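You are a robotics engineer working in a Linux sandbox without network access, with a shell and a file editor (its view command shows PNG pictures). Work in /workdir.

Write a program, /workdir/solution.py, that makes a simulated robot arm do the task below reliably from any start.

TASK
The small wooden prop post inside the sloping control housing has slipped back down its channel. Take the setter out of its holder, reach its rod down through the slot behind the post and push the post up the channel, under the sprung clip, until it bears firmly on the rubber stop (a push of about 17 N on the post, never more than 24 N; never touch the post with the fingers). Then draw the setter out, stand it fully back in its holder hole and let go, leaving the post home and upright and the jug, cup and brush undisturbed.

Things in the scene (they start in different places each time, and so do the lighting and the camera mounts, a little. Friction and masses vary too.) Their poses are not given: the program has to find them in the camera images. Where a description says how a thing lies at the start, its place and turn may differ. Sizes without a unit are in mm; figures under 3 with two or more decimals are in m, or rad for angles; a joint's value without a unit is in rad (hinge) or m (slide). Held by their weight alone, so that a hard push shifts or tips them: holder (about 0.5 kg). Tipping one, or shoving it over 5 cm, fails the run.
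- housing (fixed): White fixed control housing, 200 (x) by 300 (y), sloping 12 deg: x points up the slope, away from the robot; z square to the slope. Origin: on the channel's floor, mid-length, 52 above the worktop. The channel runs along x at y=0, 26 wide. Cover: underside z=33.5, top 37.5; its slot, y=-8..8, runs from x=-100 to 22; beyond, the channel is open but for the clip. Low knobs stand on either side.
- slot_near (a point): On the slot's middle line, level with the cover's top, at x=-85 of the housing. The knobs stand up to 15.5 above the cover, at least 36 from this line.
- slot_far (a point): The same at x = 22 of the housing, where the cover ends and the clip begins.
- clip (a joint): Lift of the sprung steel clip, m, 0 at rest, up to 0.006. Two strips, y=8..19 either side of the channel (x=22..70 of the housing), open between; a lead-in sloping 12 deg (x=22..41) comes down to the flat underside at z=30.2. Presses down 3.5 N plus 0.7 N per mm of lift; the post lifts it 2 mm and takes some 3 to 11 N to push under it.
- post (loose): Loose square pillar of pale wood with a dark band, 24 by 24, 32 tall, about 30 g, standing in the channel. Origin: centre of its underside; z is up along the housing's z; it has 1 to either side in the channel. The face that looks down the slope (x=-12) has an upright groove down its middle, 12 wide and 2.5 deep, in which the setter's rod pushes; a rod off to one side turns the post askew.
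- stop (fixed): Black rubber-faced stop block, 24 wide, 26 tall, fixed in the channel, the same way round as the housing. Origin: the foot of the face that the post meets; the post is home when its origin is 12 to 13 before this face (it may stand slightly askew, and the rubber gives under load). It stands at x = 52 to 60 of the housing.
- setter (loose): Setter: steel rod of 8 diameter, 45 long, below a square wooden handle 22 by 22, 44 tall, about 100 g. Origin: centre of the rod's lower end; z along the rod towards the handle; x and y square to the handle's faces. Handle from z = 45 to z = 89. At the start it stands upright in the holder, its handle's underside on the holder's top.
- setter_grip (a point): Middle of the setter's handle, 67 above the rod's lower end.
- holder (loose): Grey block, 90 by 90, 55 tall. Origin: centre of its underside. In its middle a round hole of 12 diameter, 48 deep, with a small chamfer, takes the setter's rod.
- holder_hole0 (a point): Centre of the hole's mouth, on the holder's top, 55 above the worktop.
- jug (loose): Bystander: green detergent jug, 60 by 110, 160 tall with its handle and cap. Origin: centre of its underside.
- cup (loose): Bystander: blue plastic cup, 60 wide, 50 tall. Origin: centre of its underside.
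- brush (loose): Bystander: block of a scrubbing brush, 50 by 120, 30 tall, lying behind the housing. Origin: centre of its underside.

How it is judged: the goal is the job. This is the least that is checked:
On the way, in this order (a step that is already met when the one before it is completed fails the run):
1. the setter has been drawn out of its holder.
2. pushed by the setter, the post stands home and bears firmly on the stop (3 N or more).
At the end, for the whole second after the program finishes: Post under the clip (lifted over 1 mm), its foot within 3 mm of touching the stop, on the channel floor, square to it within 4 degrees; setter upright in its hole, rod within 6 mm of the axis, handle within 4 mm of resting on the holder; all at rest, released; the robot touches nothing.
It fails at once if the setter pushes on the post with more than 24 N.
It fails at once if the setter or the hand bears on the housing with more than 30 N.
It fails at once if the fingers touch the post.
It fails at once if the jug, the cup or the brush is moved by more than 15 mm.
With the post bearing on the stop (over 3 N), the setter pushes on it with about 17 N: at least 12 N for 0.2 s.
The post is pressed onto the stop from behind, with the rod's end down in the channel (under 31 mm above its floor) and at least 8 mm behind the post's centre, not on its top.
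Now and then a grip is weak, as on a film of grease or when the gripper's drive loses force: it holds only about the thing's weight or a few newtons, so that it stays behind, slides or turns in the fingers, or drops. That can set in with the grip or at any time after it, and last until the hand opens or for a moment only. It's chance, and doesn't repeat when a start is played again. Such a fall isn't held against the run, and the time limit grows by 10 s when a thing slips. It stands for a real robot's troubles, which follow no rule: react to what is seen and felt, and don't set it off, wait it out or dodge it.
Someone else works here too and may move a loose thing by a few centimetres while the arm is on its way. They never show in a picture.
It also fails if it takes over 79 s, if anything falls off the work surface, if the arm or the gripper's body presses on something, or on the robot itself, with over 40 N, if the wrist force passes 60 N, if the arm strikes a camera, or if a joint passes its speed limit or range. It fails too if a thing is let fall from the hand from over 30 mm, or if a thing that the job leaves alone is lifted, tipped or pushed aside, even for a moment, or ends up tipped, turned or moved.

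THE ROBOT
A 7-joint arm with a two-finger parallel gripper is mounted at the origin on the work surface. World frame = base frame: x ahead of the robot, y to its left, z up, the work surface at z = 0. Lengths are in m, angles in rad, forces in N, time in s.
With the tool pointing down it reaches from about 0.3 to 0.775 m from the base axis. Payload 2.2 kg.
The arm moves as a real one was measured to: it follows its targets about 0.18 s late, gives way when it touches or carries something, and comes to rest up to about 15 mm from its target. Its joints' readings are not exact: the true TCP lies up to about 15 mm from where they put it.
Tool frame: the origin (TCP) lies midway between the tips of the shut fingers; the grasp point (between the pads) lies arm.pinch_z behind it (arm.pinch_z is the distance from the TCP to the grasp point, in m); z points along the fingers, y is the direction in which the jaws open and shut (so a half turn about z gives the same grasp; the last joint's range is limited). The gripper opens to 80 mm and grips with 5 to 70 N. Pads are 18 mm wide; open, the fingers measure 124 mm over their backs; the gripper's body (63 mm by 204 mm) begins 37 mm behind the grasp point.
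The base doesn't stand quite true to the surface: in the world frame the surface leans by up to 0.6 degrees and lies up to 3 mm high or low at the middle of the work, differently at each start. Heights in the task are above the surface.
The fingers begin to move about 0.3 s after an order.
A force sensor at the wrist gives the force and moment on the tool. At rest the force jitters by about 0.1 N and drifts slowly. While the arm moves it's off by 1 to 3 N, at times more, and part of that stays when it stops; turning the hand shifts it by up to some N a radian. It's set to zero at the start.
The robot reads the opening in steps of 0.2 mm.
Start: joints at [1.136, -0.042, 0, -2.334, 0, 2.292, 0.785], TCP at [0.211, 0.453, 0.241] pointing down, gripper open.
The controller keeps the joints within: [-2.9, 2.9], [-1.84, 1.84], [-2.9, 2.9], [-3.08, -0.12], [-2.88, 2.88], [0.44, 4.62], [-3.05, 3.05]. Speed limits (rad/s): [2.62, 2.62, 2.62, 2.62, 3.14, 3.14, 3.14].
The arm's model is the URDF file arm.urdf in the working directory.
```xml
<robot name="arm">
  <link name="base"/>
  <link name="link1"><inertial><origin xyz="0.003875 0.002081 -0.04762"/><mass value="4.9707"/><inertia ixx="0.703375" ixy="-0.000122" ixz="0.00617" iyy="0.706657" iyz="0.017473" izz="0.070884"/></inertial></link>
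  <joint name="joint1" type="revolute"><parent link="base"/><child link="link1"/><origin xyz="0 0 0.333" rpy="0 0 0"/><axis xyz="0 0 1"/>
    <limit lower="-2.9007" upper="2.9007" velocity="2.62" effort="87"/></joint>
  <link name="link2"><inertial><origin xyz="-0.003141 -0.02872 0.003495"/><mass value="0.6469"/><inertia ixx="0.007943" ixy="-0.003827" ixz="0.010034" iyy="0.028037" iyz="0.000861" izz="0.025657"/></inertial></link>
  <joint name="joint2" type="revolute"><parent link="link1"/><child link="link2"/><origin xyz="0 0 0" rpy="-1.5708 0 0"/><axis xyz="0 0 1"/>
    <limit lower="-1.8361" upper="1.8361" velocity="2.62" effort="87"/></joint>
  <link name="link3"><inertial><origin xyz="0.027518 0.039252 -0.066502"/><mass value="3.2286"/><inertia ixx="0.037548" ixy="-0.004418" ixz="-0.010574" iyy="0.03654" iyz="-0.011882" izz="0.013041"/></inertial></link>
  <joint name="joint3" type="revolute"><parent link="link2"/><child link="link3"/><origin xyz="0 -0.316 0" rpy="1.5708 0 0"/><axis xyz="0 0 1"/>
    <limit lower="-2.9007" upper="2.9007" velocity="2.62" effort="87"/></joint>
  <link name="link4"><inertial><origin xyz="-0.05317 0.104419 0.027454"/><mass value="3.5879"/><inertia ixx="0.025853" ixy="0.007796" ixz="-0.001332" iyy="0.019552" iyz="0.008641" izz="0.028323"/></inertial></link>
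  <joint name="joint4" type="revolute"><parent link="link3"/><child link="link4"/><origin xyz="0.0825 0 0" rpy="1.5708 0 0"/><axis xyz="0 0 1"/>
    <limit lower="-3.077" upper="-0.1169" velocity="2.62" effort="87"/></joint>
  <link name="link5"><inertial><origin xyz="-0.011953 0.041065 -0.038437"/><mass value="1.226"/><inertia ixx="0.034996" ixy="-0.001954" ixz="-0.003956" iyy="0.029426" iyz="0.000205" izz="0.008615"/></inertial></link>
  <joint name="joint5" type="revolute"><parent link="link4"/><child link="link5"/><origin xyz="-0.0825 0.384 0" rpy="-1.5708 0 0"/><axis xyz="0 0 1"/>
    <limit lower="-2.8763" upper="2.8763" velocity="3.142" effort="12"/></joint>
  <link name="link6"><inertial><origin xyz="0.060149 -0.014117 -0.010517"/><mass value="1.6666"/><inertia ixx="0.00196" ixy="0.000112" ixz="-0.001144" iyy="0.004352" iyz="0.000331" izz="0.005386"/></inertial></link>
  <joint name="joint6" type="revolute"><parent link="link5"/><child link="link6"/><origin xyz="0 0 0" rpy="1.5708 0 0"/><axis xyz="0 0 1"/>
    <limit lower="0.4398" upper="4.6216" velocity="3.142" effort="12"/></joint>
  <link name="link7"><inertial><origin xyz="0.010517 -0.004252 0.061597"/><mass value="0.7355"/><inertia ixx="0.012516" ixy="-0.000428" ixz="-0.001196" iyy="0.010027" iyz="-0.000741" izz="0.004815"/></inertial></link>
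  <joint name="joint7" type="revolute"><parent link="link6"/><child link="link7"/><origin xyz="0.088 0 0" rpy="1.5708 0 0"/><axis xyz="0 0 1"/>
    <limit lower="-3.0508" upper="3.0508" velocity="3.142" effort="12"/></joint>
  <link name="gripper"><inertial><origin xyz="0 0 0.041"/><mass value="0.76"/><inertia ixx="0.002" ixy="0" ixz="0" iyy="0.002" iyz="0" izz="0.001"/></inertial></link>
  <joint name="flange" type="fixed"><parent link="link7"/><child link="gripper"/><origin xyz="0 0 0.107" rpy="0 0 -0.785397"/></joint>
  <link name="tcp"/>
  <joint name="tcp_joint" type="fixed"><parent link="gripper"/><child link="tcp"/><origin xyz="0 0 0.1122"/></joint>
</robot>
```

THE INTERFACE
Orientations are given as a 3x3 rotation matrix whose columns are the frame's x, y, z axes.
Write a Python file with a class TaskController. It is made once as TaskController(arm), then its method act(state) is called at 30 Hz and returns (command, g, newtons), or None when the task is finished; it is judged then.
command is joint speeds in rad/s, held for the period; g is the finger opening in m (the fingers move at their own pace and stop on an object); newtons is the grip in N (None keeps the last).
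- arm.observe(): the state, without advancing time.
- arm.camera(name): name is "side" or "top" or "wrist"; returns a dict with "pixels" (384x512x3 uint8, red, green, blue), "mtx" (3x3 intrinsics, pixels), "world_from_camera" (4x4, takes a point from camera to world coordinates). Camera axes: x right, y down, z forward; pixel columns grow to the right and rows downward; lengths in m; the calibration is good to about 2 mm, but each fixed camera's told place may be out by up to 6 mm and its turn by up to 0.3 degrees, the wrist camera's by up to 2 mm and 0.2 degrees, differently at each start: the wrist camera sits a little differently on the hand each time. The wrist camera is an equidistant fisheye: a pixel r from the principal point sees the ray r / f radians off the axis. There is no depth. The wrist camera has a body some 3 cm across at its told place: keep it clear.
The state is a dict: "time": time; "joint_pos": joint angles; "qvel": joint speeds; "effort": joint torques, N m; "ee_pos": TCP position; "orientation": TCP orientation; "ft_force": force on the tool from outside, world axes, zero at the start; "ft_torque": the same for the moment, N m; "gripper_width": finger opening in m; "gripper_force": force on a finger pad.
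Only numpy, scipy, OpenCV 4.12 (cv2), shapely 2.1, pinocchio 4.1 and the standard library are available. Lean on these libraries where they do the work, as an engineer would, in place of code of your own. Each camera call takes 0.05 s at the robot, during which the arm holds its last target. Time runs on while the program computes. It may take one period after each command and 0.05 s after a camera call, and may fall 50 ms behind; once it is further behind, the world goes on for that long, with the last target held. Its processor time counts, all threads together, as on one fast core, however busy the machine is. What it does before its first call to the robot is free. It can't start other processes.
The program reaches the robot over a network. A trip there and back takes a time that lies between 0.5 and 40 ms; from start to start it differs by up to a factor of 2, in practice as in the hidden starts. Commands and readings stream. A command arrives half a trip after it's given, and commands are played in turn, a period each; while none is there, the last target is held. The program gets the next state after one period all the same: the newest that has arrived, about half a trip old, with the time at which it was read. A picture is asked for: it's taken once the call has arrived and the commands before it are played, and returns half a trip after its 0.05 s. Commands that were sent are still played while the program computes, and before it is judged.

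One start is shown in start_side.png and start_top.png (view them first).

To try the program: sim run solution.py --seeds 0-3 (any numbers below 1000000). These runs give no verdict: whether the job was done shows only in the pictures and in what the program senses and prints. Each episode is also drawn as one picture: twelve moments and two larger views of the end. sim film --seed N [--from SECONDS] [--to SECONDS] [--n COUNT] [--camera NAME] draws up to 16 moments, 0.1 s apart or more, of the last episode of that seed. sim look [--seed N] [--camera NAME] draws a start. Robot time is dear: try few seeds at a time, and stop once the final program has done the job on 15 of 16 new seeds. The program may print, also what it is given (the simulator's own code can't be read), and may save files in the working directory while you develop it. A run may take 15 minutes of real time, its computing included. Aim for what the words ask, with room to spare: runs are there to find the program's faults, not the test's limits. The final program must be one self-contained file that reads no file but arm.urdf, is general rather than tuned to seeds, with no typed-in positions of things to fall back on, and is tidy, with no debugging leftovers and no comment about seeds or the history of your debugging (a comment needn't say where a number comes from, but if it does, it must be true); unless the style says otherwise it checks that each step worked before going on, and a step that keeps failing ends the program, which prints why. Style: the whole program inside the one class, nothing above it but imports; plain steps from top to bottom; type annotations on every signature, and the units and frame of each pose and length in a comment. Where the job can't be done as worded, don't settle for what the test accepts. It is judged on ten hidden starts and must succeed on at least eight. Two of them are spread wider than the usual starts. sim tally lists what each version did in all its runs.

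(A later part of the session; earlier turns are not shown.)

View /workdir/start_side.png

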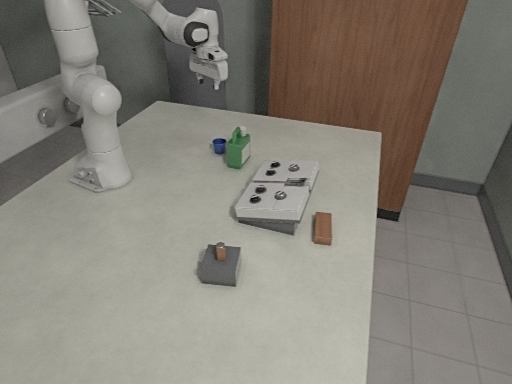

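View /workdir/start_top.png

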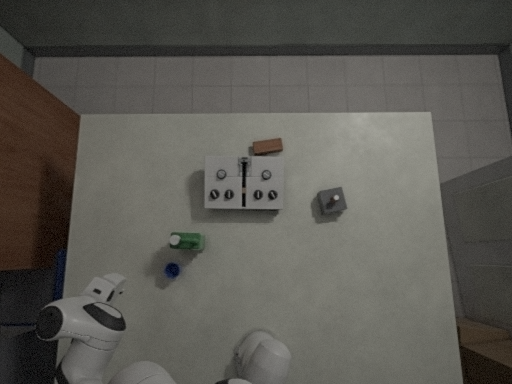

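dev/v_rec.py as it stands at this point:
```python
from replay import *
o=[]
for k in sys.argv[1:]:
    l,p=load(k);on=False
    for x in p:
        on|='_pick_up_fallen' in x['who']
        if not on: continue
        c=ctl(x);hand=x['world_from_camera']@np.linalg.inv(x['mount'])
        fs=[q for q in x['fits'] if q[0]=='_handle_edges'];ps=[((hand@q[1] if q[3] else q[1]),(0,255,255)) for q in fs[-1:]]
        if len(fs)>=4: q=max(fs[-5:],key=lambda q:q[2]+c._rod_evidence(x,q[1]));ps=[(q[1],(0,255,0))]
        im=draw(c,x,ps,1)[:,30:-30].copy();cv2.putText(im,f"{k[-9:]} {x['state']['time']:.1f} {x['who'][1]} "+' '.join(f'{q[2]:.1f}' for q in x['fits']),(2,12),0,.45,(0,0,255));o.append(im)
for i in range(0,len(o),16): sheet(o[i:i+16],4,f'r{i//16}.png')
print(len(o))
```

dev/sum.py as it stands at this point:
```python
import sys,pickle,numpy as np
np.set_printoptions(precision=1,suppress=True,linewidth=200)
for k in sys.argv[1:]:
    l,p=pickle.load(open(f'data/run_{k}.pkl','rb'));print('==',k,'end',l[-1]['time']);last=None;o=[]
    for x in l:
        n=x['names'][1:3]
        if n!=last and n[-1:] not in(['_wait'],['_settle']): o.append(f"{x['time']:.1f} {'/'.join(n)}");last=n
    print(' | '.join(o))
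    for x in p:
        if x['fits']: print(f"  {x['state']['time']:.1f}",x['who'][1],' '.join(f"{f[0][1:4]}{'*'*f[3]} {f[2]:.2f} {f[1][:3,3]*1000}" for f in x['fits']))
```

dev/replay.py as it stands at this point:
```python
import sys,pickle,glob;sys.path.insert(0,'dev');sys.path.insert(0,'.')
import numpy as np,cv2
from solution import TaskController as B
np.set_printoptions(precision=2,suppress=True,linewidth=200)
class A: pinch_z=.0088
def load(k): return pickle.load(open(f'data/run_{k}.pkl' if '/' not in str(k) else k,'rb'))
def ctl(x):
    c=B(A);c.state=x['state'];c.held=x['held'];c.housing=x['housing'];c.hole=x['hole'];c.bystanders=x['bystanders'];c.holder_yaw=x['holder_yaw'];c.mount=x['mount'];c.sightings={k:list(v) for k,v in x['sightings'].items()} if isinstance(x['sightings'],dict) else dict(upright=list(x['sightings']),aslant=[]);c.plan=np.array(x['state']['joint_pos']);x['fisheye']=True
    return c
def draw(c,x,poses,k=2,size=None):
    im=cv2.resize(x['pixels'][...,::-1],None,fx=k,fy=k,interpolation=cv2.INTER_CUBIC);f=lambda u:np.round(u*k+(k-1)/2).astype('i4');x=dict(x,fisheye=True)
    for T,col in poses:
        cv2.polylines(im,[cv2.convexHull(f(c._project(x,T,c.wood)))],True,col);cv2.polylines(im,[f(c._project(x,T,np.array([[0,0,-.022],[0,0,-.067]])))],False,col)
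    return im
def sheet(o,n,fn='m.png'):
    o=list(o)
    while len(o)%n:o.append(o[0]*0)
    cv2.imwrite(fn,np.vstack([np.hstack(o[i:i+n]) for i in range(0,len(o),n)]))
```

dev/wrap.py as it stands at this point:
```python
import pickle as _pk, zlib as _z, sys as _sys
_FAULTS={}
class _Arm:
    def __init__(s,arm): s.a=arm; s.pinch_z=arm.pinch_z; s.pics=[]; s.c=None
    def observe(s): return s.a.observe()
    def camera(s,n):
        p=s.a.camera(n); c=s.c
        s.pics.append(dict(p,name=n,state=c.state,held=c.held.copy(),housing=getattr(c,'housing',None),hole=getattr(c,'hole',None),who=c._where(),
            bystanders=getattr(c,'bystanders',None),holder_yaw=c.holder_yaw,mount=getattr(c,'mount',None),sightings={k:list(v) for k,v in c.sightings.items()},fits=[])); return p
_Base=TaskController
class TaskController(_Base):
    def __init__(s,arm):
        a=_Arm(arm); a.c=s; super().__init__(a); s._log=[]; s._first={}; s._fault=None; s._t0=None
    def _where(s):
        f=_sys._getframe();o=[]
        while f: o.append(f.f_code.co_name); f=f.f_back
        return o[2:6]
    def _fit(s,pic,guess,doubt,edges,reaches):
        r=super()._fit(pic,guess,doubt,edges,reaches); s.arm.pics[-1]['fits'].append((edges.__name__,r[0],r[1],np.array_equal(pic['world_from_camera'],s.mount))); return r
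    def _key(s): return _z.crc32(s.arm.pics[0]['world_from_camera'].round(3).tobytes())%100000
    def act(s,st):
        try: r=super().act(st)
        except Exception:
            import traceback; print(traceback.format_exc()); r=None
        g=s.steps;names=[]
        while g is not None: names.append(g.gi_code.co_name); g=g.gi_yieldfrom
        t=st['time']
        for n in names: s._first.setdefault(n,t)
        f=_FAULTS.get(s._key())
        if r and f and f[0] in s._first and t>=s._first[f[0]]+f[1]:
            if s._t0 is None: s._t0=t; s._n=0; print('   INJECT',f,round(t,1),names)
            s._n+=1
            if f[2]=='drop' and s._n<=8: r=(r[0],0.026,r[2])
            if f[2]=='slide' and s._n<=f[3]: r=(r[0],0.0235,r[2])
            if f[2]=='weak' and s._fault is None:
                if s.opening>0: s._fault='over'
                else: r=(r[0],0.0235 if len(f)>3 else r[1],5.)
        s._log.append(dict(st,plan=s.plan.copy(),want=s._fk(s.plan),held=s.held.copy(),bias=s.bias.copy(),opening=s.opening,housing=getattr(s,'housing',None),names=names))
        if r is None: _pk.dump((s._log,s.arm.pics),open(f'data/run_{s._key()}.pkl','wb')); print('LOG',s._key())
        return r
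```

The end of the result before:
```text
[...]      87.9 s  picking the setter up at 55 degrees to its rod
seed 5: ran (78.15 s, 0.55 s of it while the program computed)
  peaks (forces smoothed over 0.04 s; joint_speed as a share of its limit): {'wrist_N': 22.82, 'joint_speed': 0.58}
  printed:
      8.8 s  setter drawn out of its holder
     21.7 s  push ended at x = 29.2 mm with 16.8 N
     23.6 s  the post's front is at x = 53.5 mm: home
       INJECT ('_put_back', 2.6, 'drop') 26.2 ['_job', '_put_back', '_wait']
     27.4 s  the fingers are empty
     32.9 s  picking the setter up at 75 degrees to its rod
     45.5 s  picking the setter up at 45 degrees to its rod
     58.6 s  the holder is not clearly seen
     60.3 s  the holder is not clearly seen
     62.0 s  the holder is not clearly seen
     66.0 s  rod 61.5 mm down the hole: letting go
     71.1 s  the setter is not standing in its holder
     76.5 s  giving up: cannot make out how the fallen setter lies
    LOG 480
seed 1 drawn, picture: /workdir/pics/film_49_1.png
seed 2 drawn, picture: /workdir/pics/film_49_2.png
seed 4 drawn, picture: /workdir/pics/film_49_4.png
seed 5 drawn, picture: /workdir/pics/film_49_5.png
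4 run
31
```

```bash
cd /workdir; mkdir -p data/f2; cp data/run_{15544,480}.pkl data/f2; sed -i "s/        if r is None: _pk.dump/        if t>77: r=None\n        if r is None: _pk.dump/" dev/wrap.py; python3 dev/v_rec.py 15544 480; python3 dev/sum.py 15544 480 | grep -v "_press\|_enter"; sim film --seed 2 --from 15 --to 57 --n 16 --camera wrist; sim film --seed 4 --from 29 --to 62 --n 16 --camera wrist
```

View /workdir/r0.png

View /workdir/r1.png

```text
27
== 15544 end 50.7083
  0.0 _survey hou 0.98 [651.4  66.6  51.9]
  4.3 _inspect_holder han 0.94 [ 584.2 -426.    77. ] hol 0.83 [ 583.6 -423.6   65.5] han 0.79 [ 584.5 -422.4   87.5]
  5.4 _take_setter han 0.76 [ 584.8 -420.5   87.5] hol 0.85 [ 584.  -421.9   65.2] han 0.82 [ 584.8 -420.6   87.3]
  6.5 _take_setter han 0.82 [ 584.5 -419.5   87.2] hol 0.78 [ 584.4 -420.3   65. ] han 0.86 [ 583.4 -419.4   87.1]
  7.9 _take_setter han 0.86 [ 583.9 -417.9   87.1]
  9.0 _close_hand han* 0.77 [ 2.  -1.1 -8.8]
  9.8 _take_setter han* 0.71 [ 1.7 -1.1 -8.3]
  18.8 _pick_up_fallen han 0.88 [480.5 -54.5  16. ] han 0.97 [477.9 -53.8  15.3] han 0.83 [479.3 -54.3  15.3] han 0.90 [482.  -54.4  18.1]
  23.5 _grip_fallen han 0.86 [482.5 -49.1   5.5]
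  27.0 _close_hand han* 0.39 [-9.1 -1.4 -1.7]
  28.1 _grip_fallen han* 0.52 [-9.4  0.  -1.2]
  31.4 _put_back han* 0.54 [-9.5 -0.2 -1.1]
  35.8 _put_back han* 0.54 [-9.2 -0.2 -1.2] hol 0.75 [ 585.8 -411.9   64.7]
  39.5 _put_back han* 0.52 [-9.1 -0.2 -1.4] hol 0.75 [ 586.  -412.2   64.8]
  43.0 _put_back han* 0.54 [-9.2 -0.1 -1.4] hol 0.75 [ 586.1 -412.2   64.8]
  43.7 _put_back han* 0.57 [-9.2 -0.2 -1.2] hol 0.75 [ 586.  -412.2   64.8]
  47.2 _put_back han* 0.59 [-9.2 -0.2 -1.3] hol 0.75 [ 585.9 -412.1   64.8]
== 480 end 76.45
  0.0 _survey hou 0.99 [657.6 -40.   52.3]
  1.9 _inspect_holder han 0.73 [463.6 392.1  77. ] hol 0.89 [464.  395.1  65.8] han 1.00 [463.1 394.3  87.7]
  3.7 _take_setter han 0.82 [461.4 393.9  87.8] hol 0.97 [462.6 394.5  65.4] han 0.89 [461.5 393.9  87.6]
  4.8 _take_setter han 0.96 [460.1 395.   87.6] hol 0.93 [461.4 395.3  65.5] han 1.00 [460.3 394.8  87.4]
  6.1 _take_setter han 0.92 [459.4 395.1  87.5]
  7.3 _close_hand han* 0.80 [-0.3  1.8 -8.8]
  8.0 _take_setter han* 0.75 [-0.6  1.8 -7.8]
  14.3 _grip_fit_for_work han* 0.66 [-1.8  1.3 -6.6]
  22.6 _grip_fit_for_work han* 0.73 [-1.7  1.3 -6.6]
  23.6 _push_post hou 0.70 [670.6 -43.5  61.1]
  26.3 _put_back han* 0.66 [-2.2  1.3 -6.1] hol 0.66 [464.3 395.3  66. ]
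  32.9 _pick_up_fallen han 0.83 [568.3 471.4  19.5] han 1.00 [568.2 471.5  19.1] han 0.98 [567.9 471.5  20.3] han 1.00 [569.5 471.5  21.4]
  35.1 _grip_fallen han 0.90 [564.7 472.1  15. ]
  38.4 _close_hand han* 0.21 [0.7 0.4 0.3]
  39.5 _grip_fallen han* 0.40 [-0.7  1.3 -5.5]
  48.3 _grip_fallen han 0.98 [481.6 205.8  15.9]
  51.8 _close_hand han* 0.65 [-4.3  1.3 -7.3]
  52.8 _grip_fallen han* 0.76 [-4.4  1.3 -7.4]
  56.9 _put_back han* 0.61 [-4.1  1.2 -7.5] hol 0.56 [465.8 401.8  70.4]
  58.6 _put_back han* 0.76 [-3.6  1.2 -8.1]
  60.3 _put_back han* 0.78 [-3.7  1.2 -8.2]
  62.0 _put_back han* 0.74 [-3.7  1.2 -8.3]
  70.8 _inspect_holder han 0.30 [415.  433.5  92.4]
  71.1 _inspect_holder han 0.32 [419.5 440.8  92.4]
  76.5 _pick_up_fallen han 0.23 [428.9 411.7  92.4] han 0.14 [420.7 413.   81.8] han 0.26 [417.8 413.7  79.9] han 0.34 [427.4 416.5  77.2] han 0.16 [421.9 413.2  81.5]
picture: /workdir/pics/part_0_2.png
picture: /workdir/pics/part_1_4.png
```

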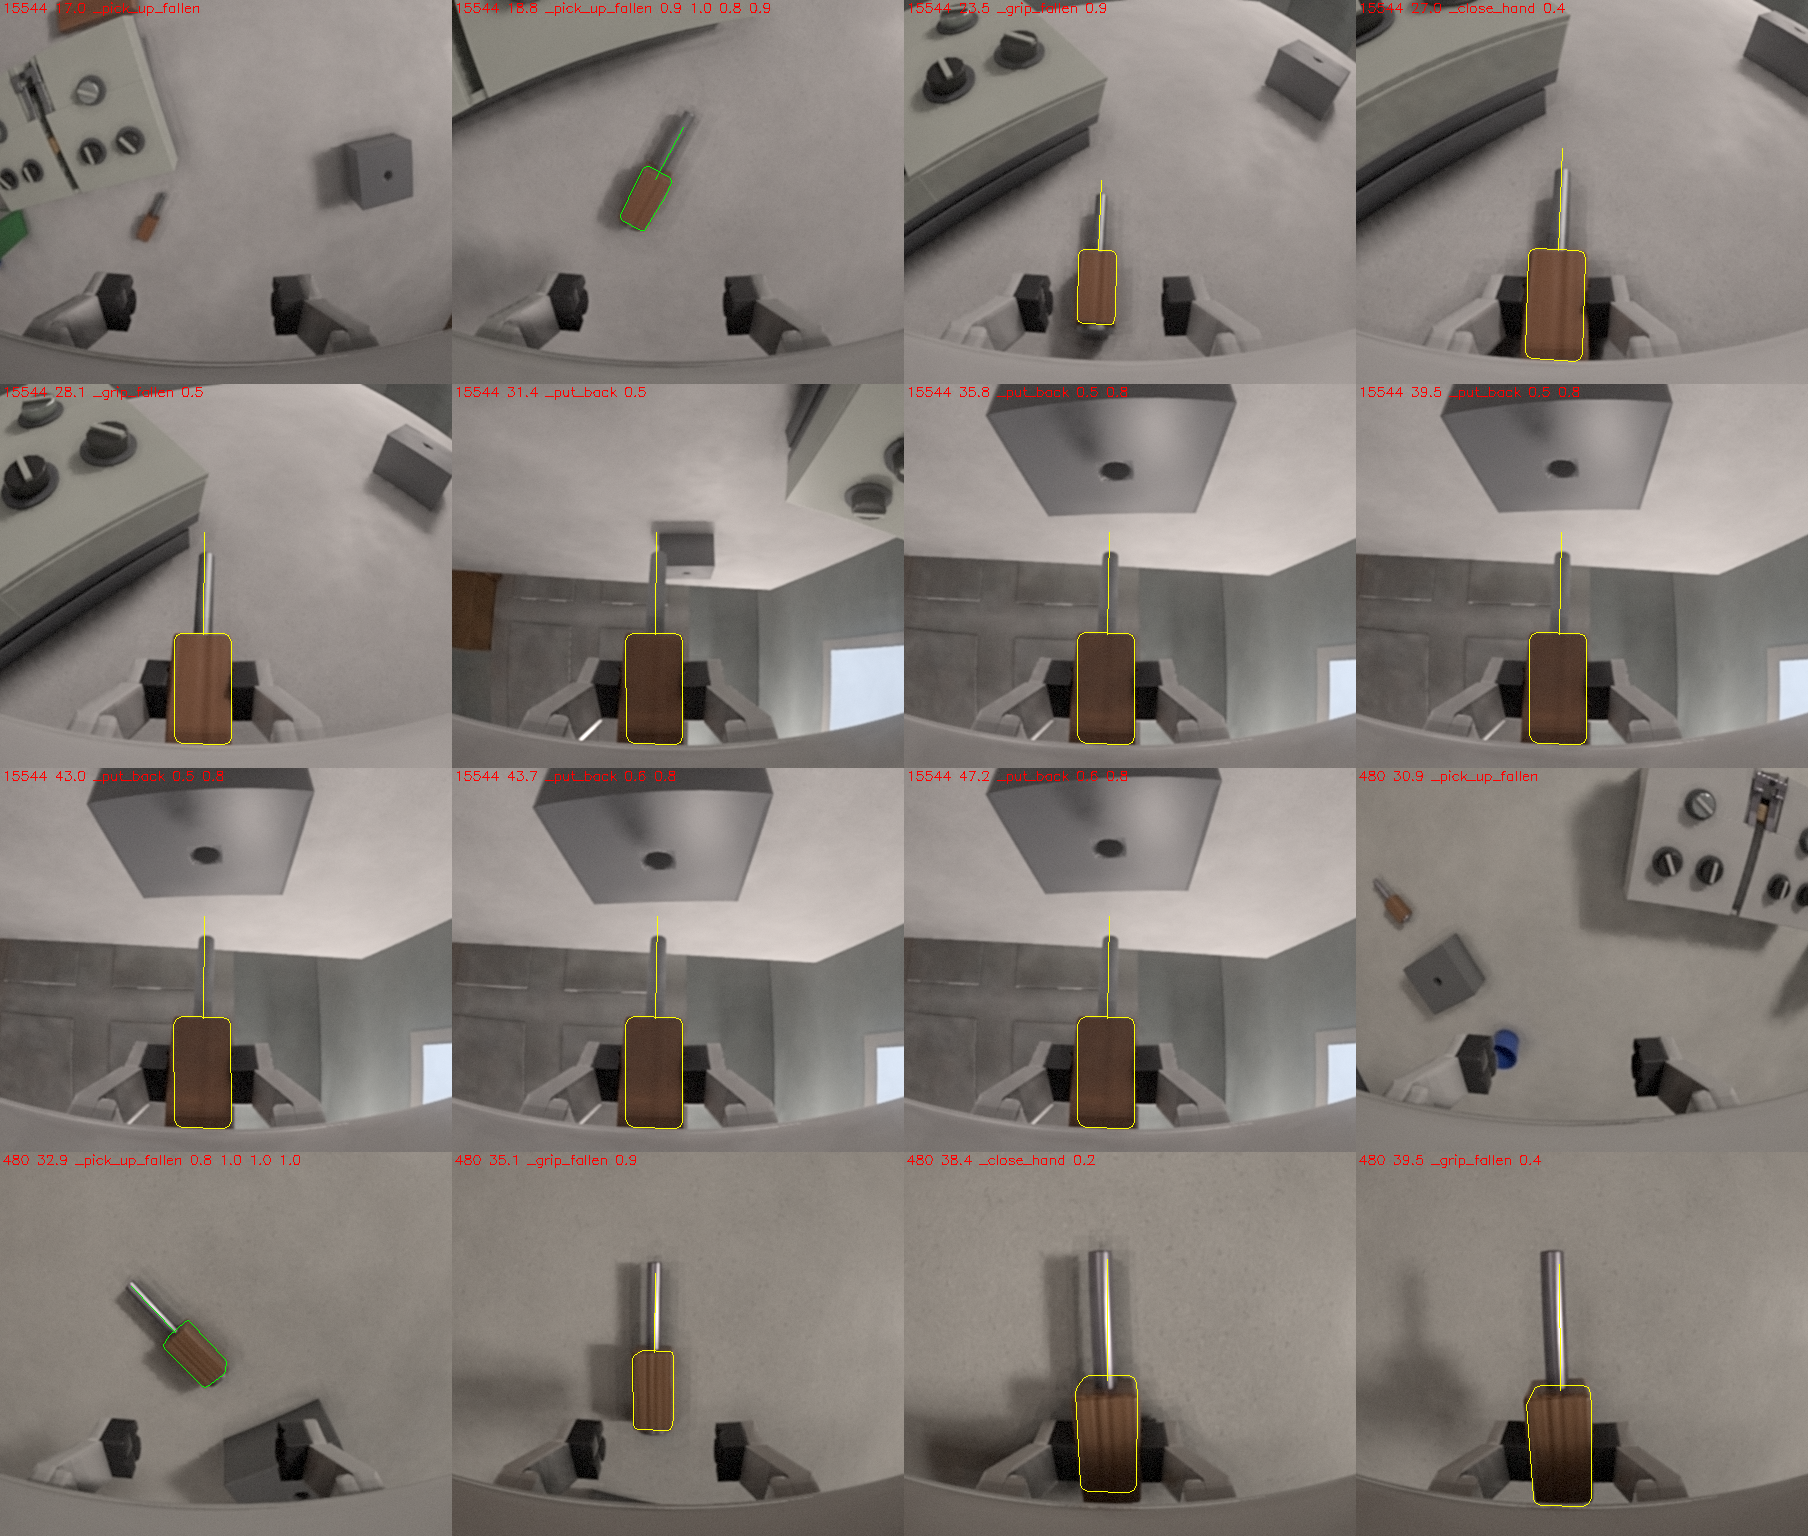

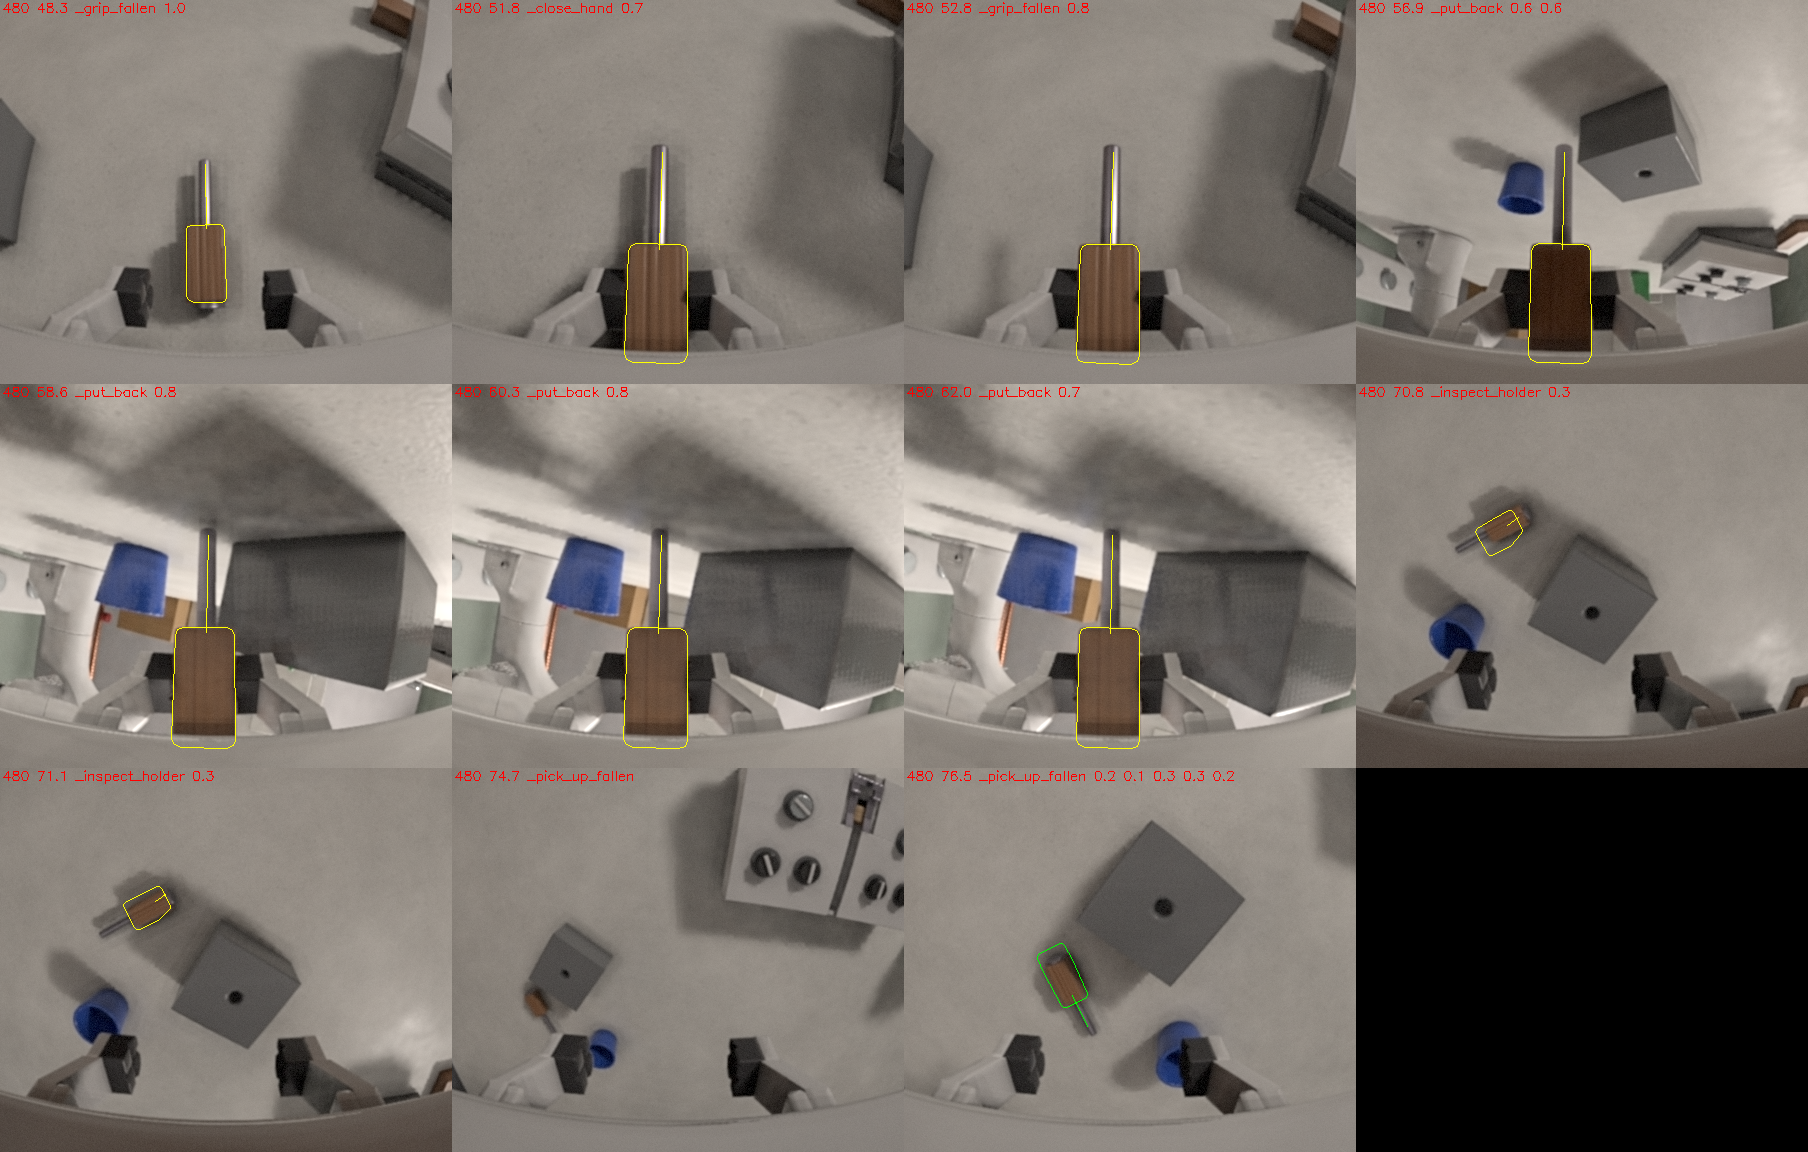

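```bash
cd /workdir; python3 - <<'E'
import sys,time;sys.path.insert(0,'/workdir/dev')
from replay import *
l,p=load('data/f2/run_480.pkl')
for x in l:
    if 52.8<x['time']<60 and round(x['time']*30)%15==0: print(round(x['time'],1),x['plan'],x['joint_pos']-x['plan'],x['ee_pos'],x['ft_force'])
x=[x for x in p if x['state']['time']>52.7][0];c=ctl(x)
for h in [90, 60, 120, 30, 150, 0, 180, -30, -60, -90, -120, -150]:
    g=c._over_hole(-.045,c._yaw(c.housing)+np.radians(h));print(h,c._can_reach(g),round(c._clearance(g,.005),3),c._posture(g))
E
```

View /workdir/pics/part_0_2.png

View /workdir/pics/part_1_4.png

```text
57.0 [ 1.03  1.31 -0.06 -0.3  -0.29  0.97  0.22] [ 0.  0. -0.  0.  0. -0.  0.] [0.41 0.51 0.19] [-0.14  0.19 -1.04]
57.5 [ 1.    1.47 -0.06 -0.03 -0.33  0.87  0.15] [ 0.01 -0.04 -0.   -0.2   0.02  0.03  0.02] [0.41 0.48 0.14] [-0.05  1.28  0.03]
58.0 [ 0.97  1.58 -0.07 -0.21 -0.38  0.81  0.09] [-0.    0.01 -0.    0.01 -0.01 -0.01 -0.02] [0.41 0.41 0.07] [ 0.83  0.2  -1.79]
58.5 [ 0.97  1.58 -0.07 -0.21 -0.38  0.81  0.09] [-0.  0. -0.  0. -0.  0. -0.] [0.41 0.42 0.07] [ 0.16  0.05 -1.58]
59.0 [ 0.96  1.63 -0.07 -0.11 -0.4   0.78  0.07] [ 0.01 -0.03  0.   -0.1   0.02  0.02  0.02] [0.41 0.42 0.07] [0.77 4.07 4.9 ]
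59.5 [ 0.97  1.61 -0.07 -0.2  -0.4   0.77  0.08] [ 0.   -0.01  0.    0.    0.    0.   -0.  ] [0.4  0.41 0.07] [-0.3   0.58 -0.47]
60.0 [ 0.97  1.61 -0.07 -0.2  -0.4   0.77  0.08] [ 0. -0.  0.  0.  0. -0.  0.] [0.4  0.41 0.07] [-0.78  0.64  2.29]
90 True 0.007 [ 0.86  0.92 -0.01 -1.31 -0.42  1.56  0.31]
60 True 0.007 [ 0.76  1.07 -0.   -1.01 -0.14  1.32  0.61]
120 True 0.007 [ 0.91  0.74 -0.01 -1.67 -0.72  1.89  0.11]
30 True 0.007 [ 0.65  1.06  0.   -1.02  0.16  1.33  0.98]
150 True 0.007 [ 0.9   0.59 -0.02 -1.96 -1.11  2.24  0.  ]
0 True 0.007 [ 0.55  0.91  0.01 -1.33  0.44  1.58  1.27]
180 True 0.007 [ 0.82  0.51 -0.05 -2.11 -1.65  2.58  0.02]
-30 True 0.007 [ 0.5   0.73  0.01 -1.68  0.74  1.92  1.46]
-60 True 0.007 [ 0.52  0.58  0.03 -1.97  1.13  2.28  1.56]
-90 True 0.007 [ 0.6   0.51  0.05 -2.11  1.69  2.61  1.53]
-120 True 0.007 [ 0.65  0.52  0.08 -2.04  2.56  2.9   1.15]
-150 True 0.007 [ 0.76  0.51 -0.08 -2.06 -2.47  2.88  0.34]
```

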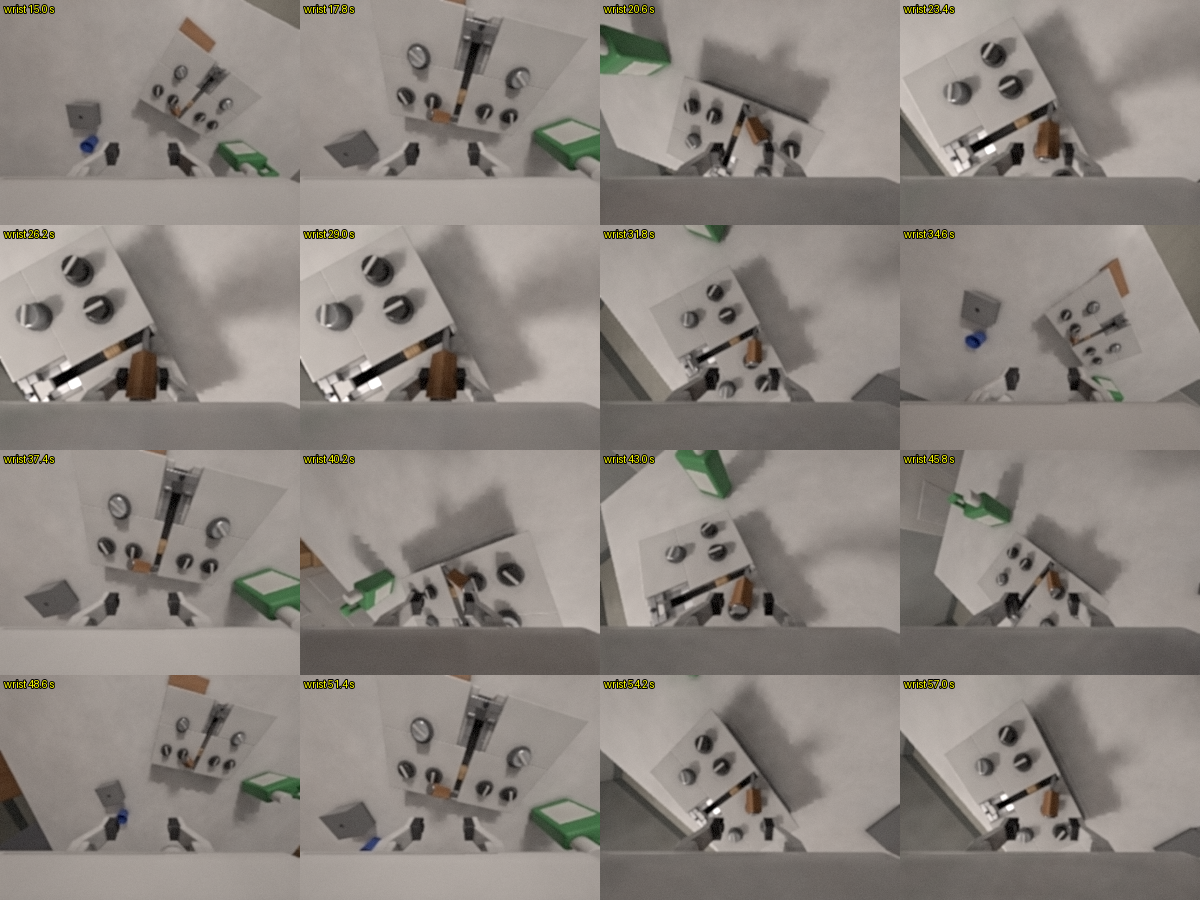

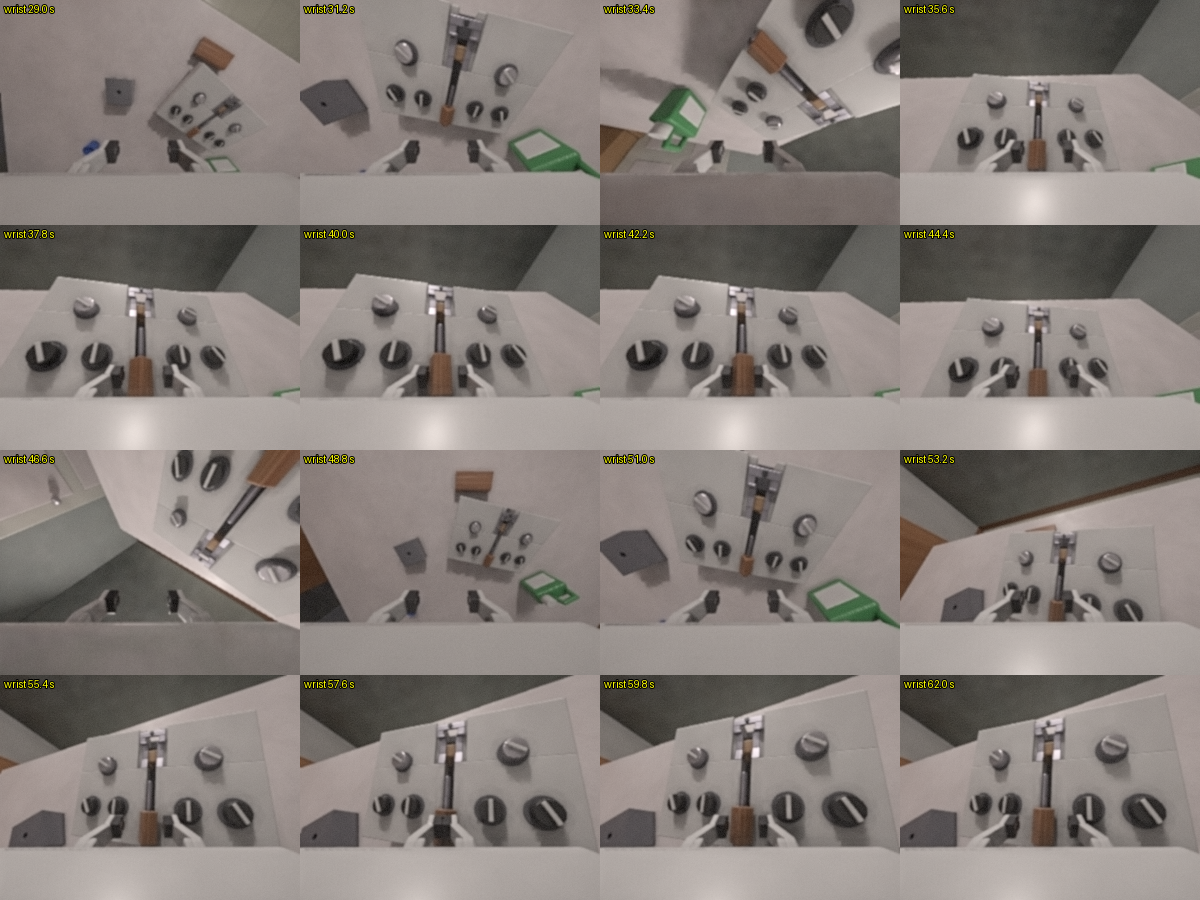

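```bash
cd /workdir; python3 - <<'E'
import sys,time;sys.path.insert(0,'/workdir/dev')
from replay import *
o=[]
for k in ('data/f2/run_480.pkl',47841,16299,12507):
    l,p=load(k);print(k);P=[x for x in p if any(q[3] for q in x['fits']) and x['held'][2,2]<-.95]
    for x in P:
        q=[q for q in x['fits'] if q[3]][-1];c=ctl(x);R=c._redness(x);col=R[:,228:240].mean(1);d=np.diff(col)
        sub=lambda a,i:i+.5*(a[i-1]-a[i+1])/(a[i-1]-2*a[i]+a[i+1]);b=sub(d,230+d[230:260].argmax());t=sub(d,305+d[305:335].argmin())
        row=R[290:305].mean(0);e=np.diff(row);L=sub(e,185+e[185:215].argmax());Rr=sub(e,250+e[250:285].argmin())
        print(f"  {x['state']['time']:.1f} {x['who'][1][:10]:10s}",q[1][:3,3]*1000,(q[1]@c.TIP)[:3]*1000,round(q[2],2),np.array([b,t,L,Rr,Rr-L]))
    o+=[cv2.resize(x['pixels'][200:370,190:280,::-1],None,fx=3,fy=3,interpolation=cv2.INTER_CUBIC) for x in (P[0],P[1],P[2],P[5],P[-2],P[-1])]
sheet(o[:18],6)
E
```

View /workdir/m.png

```text
data/f2/run_480.pkl
  7.3 _close_han [-0.33  1.75 -8.76] [-0.55  1.37 58.24] 0.8 [246.05 320.62 199.81 265.32  65.51]
  8.0 _take_sett [-0.64  1.76 -7.8 ] [ 0.38  1.32 59.19] 0.75 [245.08 320.5  199.85 265.07  65.22]
  11.3 _enter_slo [-1.84  1.34 -6.68] [-0.64  1.26 60.31] 0.7 [246.04 320.94 199.65 264.26  64.6 ]
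  12.3 _enter_slo [-1.75  1.37 -6.79] [-0.54  1.3  60.2 ] 0.8 [245.88 320.85 199.64 264.56  64.91]
  14.3 _grip_fit_ [-1.76  1.33 -6.56] [-0.29  1.22 60.42] 0.66 [245.58 320.72 199.57 264.17  64.6 ]
  14.7 _press     [-1.85  1.3  -6.41] [-0.18  1.21 60.57] 0.66 [245.52 320.78 199.48 264.29  64.81]
  15.4 _press     [-1.87  1.32 -6.34] [-0.05  1.36 60.64] 0.71 [245.32 320.81 199.37 264.5   65.14]
  16.0 _press     [-1.82  1.36 -6.61] [-0.59  1.31 60.38] 0.75 [245.47 320.8  199.48 264.39  64.91]
  16.6 _press     [-1.88  1.33 -6.71] [-0.82  1.39 60.28] 0.71 [245.6  320.8  199.61 264.36  64.75]
  17.3 _press     [-1.67  1.38 -6.63] [-0.26  1.26 60.36] 0.75 [245.47 320.82 199.21 264.43  65.22]
  18.1 _press     [-1.83  1.32 -6.66] [-0.67  1.37 60.33] 0.75 [245.6  320.8  199.17 264.5   65.33]
  22.6 _grip_fit_ [-1.68  1.33 -6.61] [-0.02  1.49 60.37] 0.73 [245.42 320.79 199.35 264.36  65.02]
  26.3 _put_back  [-2.18  1.31 -6.11] [-0.86  1.61 60.87] 0.66 [245.94 320.4  199.79 264.56  64.77]
47841
  6.7 _close_han [ 0.61  1.13 -8.45] [-0.03  1.5  58.55] 0.92 [243.62 317.03 197.64 265.25  67.61]
  7.6 _take_sett [ 0.37  1.16 -7.68] [ 0.63  1.74 59.32] 0.96 [243.12 316.96 197.86 265.28  67.41]
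  11.0 _enter_slo [ 0.2   1.15 -7.72] [ 0.15  2.02 59.27] 0.94 [243.4  316.74 197.9  265.11  67.21]
  12.1 _enter_slo [ 0.3   1.11 -7.93] [ 0.    1.57 59.07] 0.82 [243.78 316.86 197.07 265.23  68.17]
  14.1 _grip_fit_ [ 0.39  1.13 -7.83] [ 0.47  1.72 59.16] 0.88 [243.07 317.03 197.55 265.21  67.66]
  14.4 _press     [-0.12  1.08 -7.15] [ 0.51  1.75 59.84] 0.9 [243.36 317.08 197.51 265.18  67.67]
  15.2 _press     [ 0.14  1.11 -7.54] [ 0.37  1.83 59.45] 0.86 [243.21 316.97 197.5  265.11  67.61]
  15.8 _press     [ 0.38  1.16 -7.75] [ 0.47  1.69 59.24] 0.84 [243.2  316.92 197.76 265.45  67.69]
  16.4 _press     [ 0.47  1.08 -7.97] [ 0.5   1.53 59.03] 0.82 [243.18 316.91 197.59 265.19  67.6 ]
  17.3 _press     [ 0.71  1.08 -8.19] [ 0.57  1.36 58.81] 0.78 [243.08 316.91 197.5  265.26  67.76]
  21.8 _grip_fit_ [ 0.8   1.07 -8.29] [ 0.59  1.43 58.71] 0.76 [243.15 316.94 197.2  265.13  67.93]
  25.9 _put_back  [-0.82  1.2  -6.37] [-0.27  1.37 60.62] 0.72 [243.7  316.89 197.46 265.57  68.11]
  27.0 _put_back  [-1.32  1.27 -5.61] [-0.17  1.74 61.38] 0.74 [243.62 316.94 198.37 265.42  67.06]
16299
  11.4 _close_han [-2.22  1.62 -7.59] [-2.53  2.4  59.41] 0.82 [248.33 321.62 202.26 266.15  63.89]
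  12.2 _take_sett [-2.46  1.63 -6.96] [-2.04  2.48 60.03] 0.94 [247.79 321.51 202.43 266.15  63.72]
  15.2 _enter_slo [-2.14  1.55 -7.6 ] [-3.25  2.41 59.38] 0.88 [248.72 320.82 200.88 265.97  65.08]
  16.4 _enter_slo [-1.98  1.43 -7.96] [-3.14  2.03 59.03] 0.72 [248.76 320.86 200.26 265.84  65.58]
  18.4 _grip_fit_ [-2.27  1.45 -7.23] [-3.01  2.15 59.77] 0.8 [248.24 320.93 200.75 265.69  64.94]
  18.7 _press     [-1.89  1.47 -7.81] [-3.03  2.42 59.18] 0.8 [248.34 320.86 200.7  265.99  65.29]
  19.4 _press     [-1.99  1.45 -7.59] [-2.86  2.03 59.4 ] 0.72 [247.92 320.92 200.78 265.93  65.15]
  20.0 _press     [-1.99  1.49 -7.77] [-3.07  1.85 59.22] 0.8 [248.72 321.   200.95 266.04  65.09]
  20.9 _press     [-1.81  1.45 -7.98] [-2.78  1.85 59.01] 0.8 [248.47 321.08 201.02 266.06  65.03]
  26.1 _grip_fit_ [-1.55  1.44 -8.2 ] [-2.5   1.63 58.79] 0.82 [248.26 320.75 200.83 266.08  65.25]
  29.3 _put_back  [-2.03  1.34 -7.4 ] [-2.81  1.15 59.6 ] 0.7 [248.1  320.69 201.66 265.88  64.22]
  30.5 _put_back  [-2.75  1.39 -6.59] [-2.96  1.7  60.4 ] 0.78 [248.14 320.86 201.36 265.61  64.25]
12507
  7.0 _close_han [ 1.05  0.81 -7.91] [-0.88  1.93 59.05] 0.93 [242.93 313.81 195.15 262.94  67.79]
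  7.9 _take_sett [ 0.93  0.79 -7.45] [-0.36  2.09 59.52] 0.91 [242.2  313.58 194.98 262.98  68.  ]
  10.6 _enter_slo [ 0.79  0.86 -7.89] [-1.53  2.52 59.05] 0.89 [243.62 313.63 195.3  263.05  67.75]
  11.7 _enter_slo [ 0.83  0.82 -7.96] [-1.57  2.18 58.98] 0.8 [243.67 313.8  194.77 262.95  68.18]
  13.6 _grip_fit_ [ 1.03  0.81 -7.91] [-0.83  2.05 59.05] 0.79 [242.92 313.69 195.02 262.94  67.92]
  13.9 _press     [ 1.01  0.79 -7.88] [-0.8   1.97 59.08] 0.73 [242.94 313.71 194.95 262.89  67.94]
  14.7 _press     [ 0.66  0.79 -7.39] [-1.01  2.22 59.57] 0.86 [242.84 313.79 194.85 262.89  68.05]
  15.3 _press     [ 0.68  0.75 -7.45] [-1.01  2.03 59.52] 0.8 [242.89 313.66 195.03 262.72  67.68]
  15.9 _press     [ 0.73  0.81 -7.48] [-0.94  2.08 59.48] 0.79 [242.79 313.68 195.28 262.92  67.64]
  16.6 _press     [ 0.86  0.75 -7.65] [-0.96  1.93 59.31] 0.75 [242.96 313.48 195.19 262.86  67.67]
  17.4 _press     [ 0.71  0.79 -7.41] [-0.98  2.19 59.55] 0.84 [242.79 313.4  195.11 262.92  67.82]
  22.2 _grip_fit_ [ 0.72  0.72 -7.36] [-0.79  2.12 59.61] 0.77 [242.52 313.43 194.68 262.84  68.16]
  25.2 _put_back  [ 0.48  0.84 -7.15] [-1.02  2.38 59.81] 0.86 [243.09 313.5  195.29 263.02  67.74]
  26.3 _put_back  [ 0.63  0.84 -7.31] [-0.88  2.22 59.66] 0.93 [242.94 313.78 195.41 263.06  67.65]
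```

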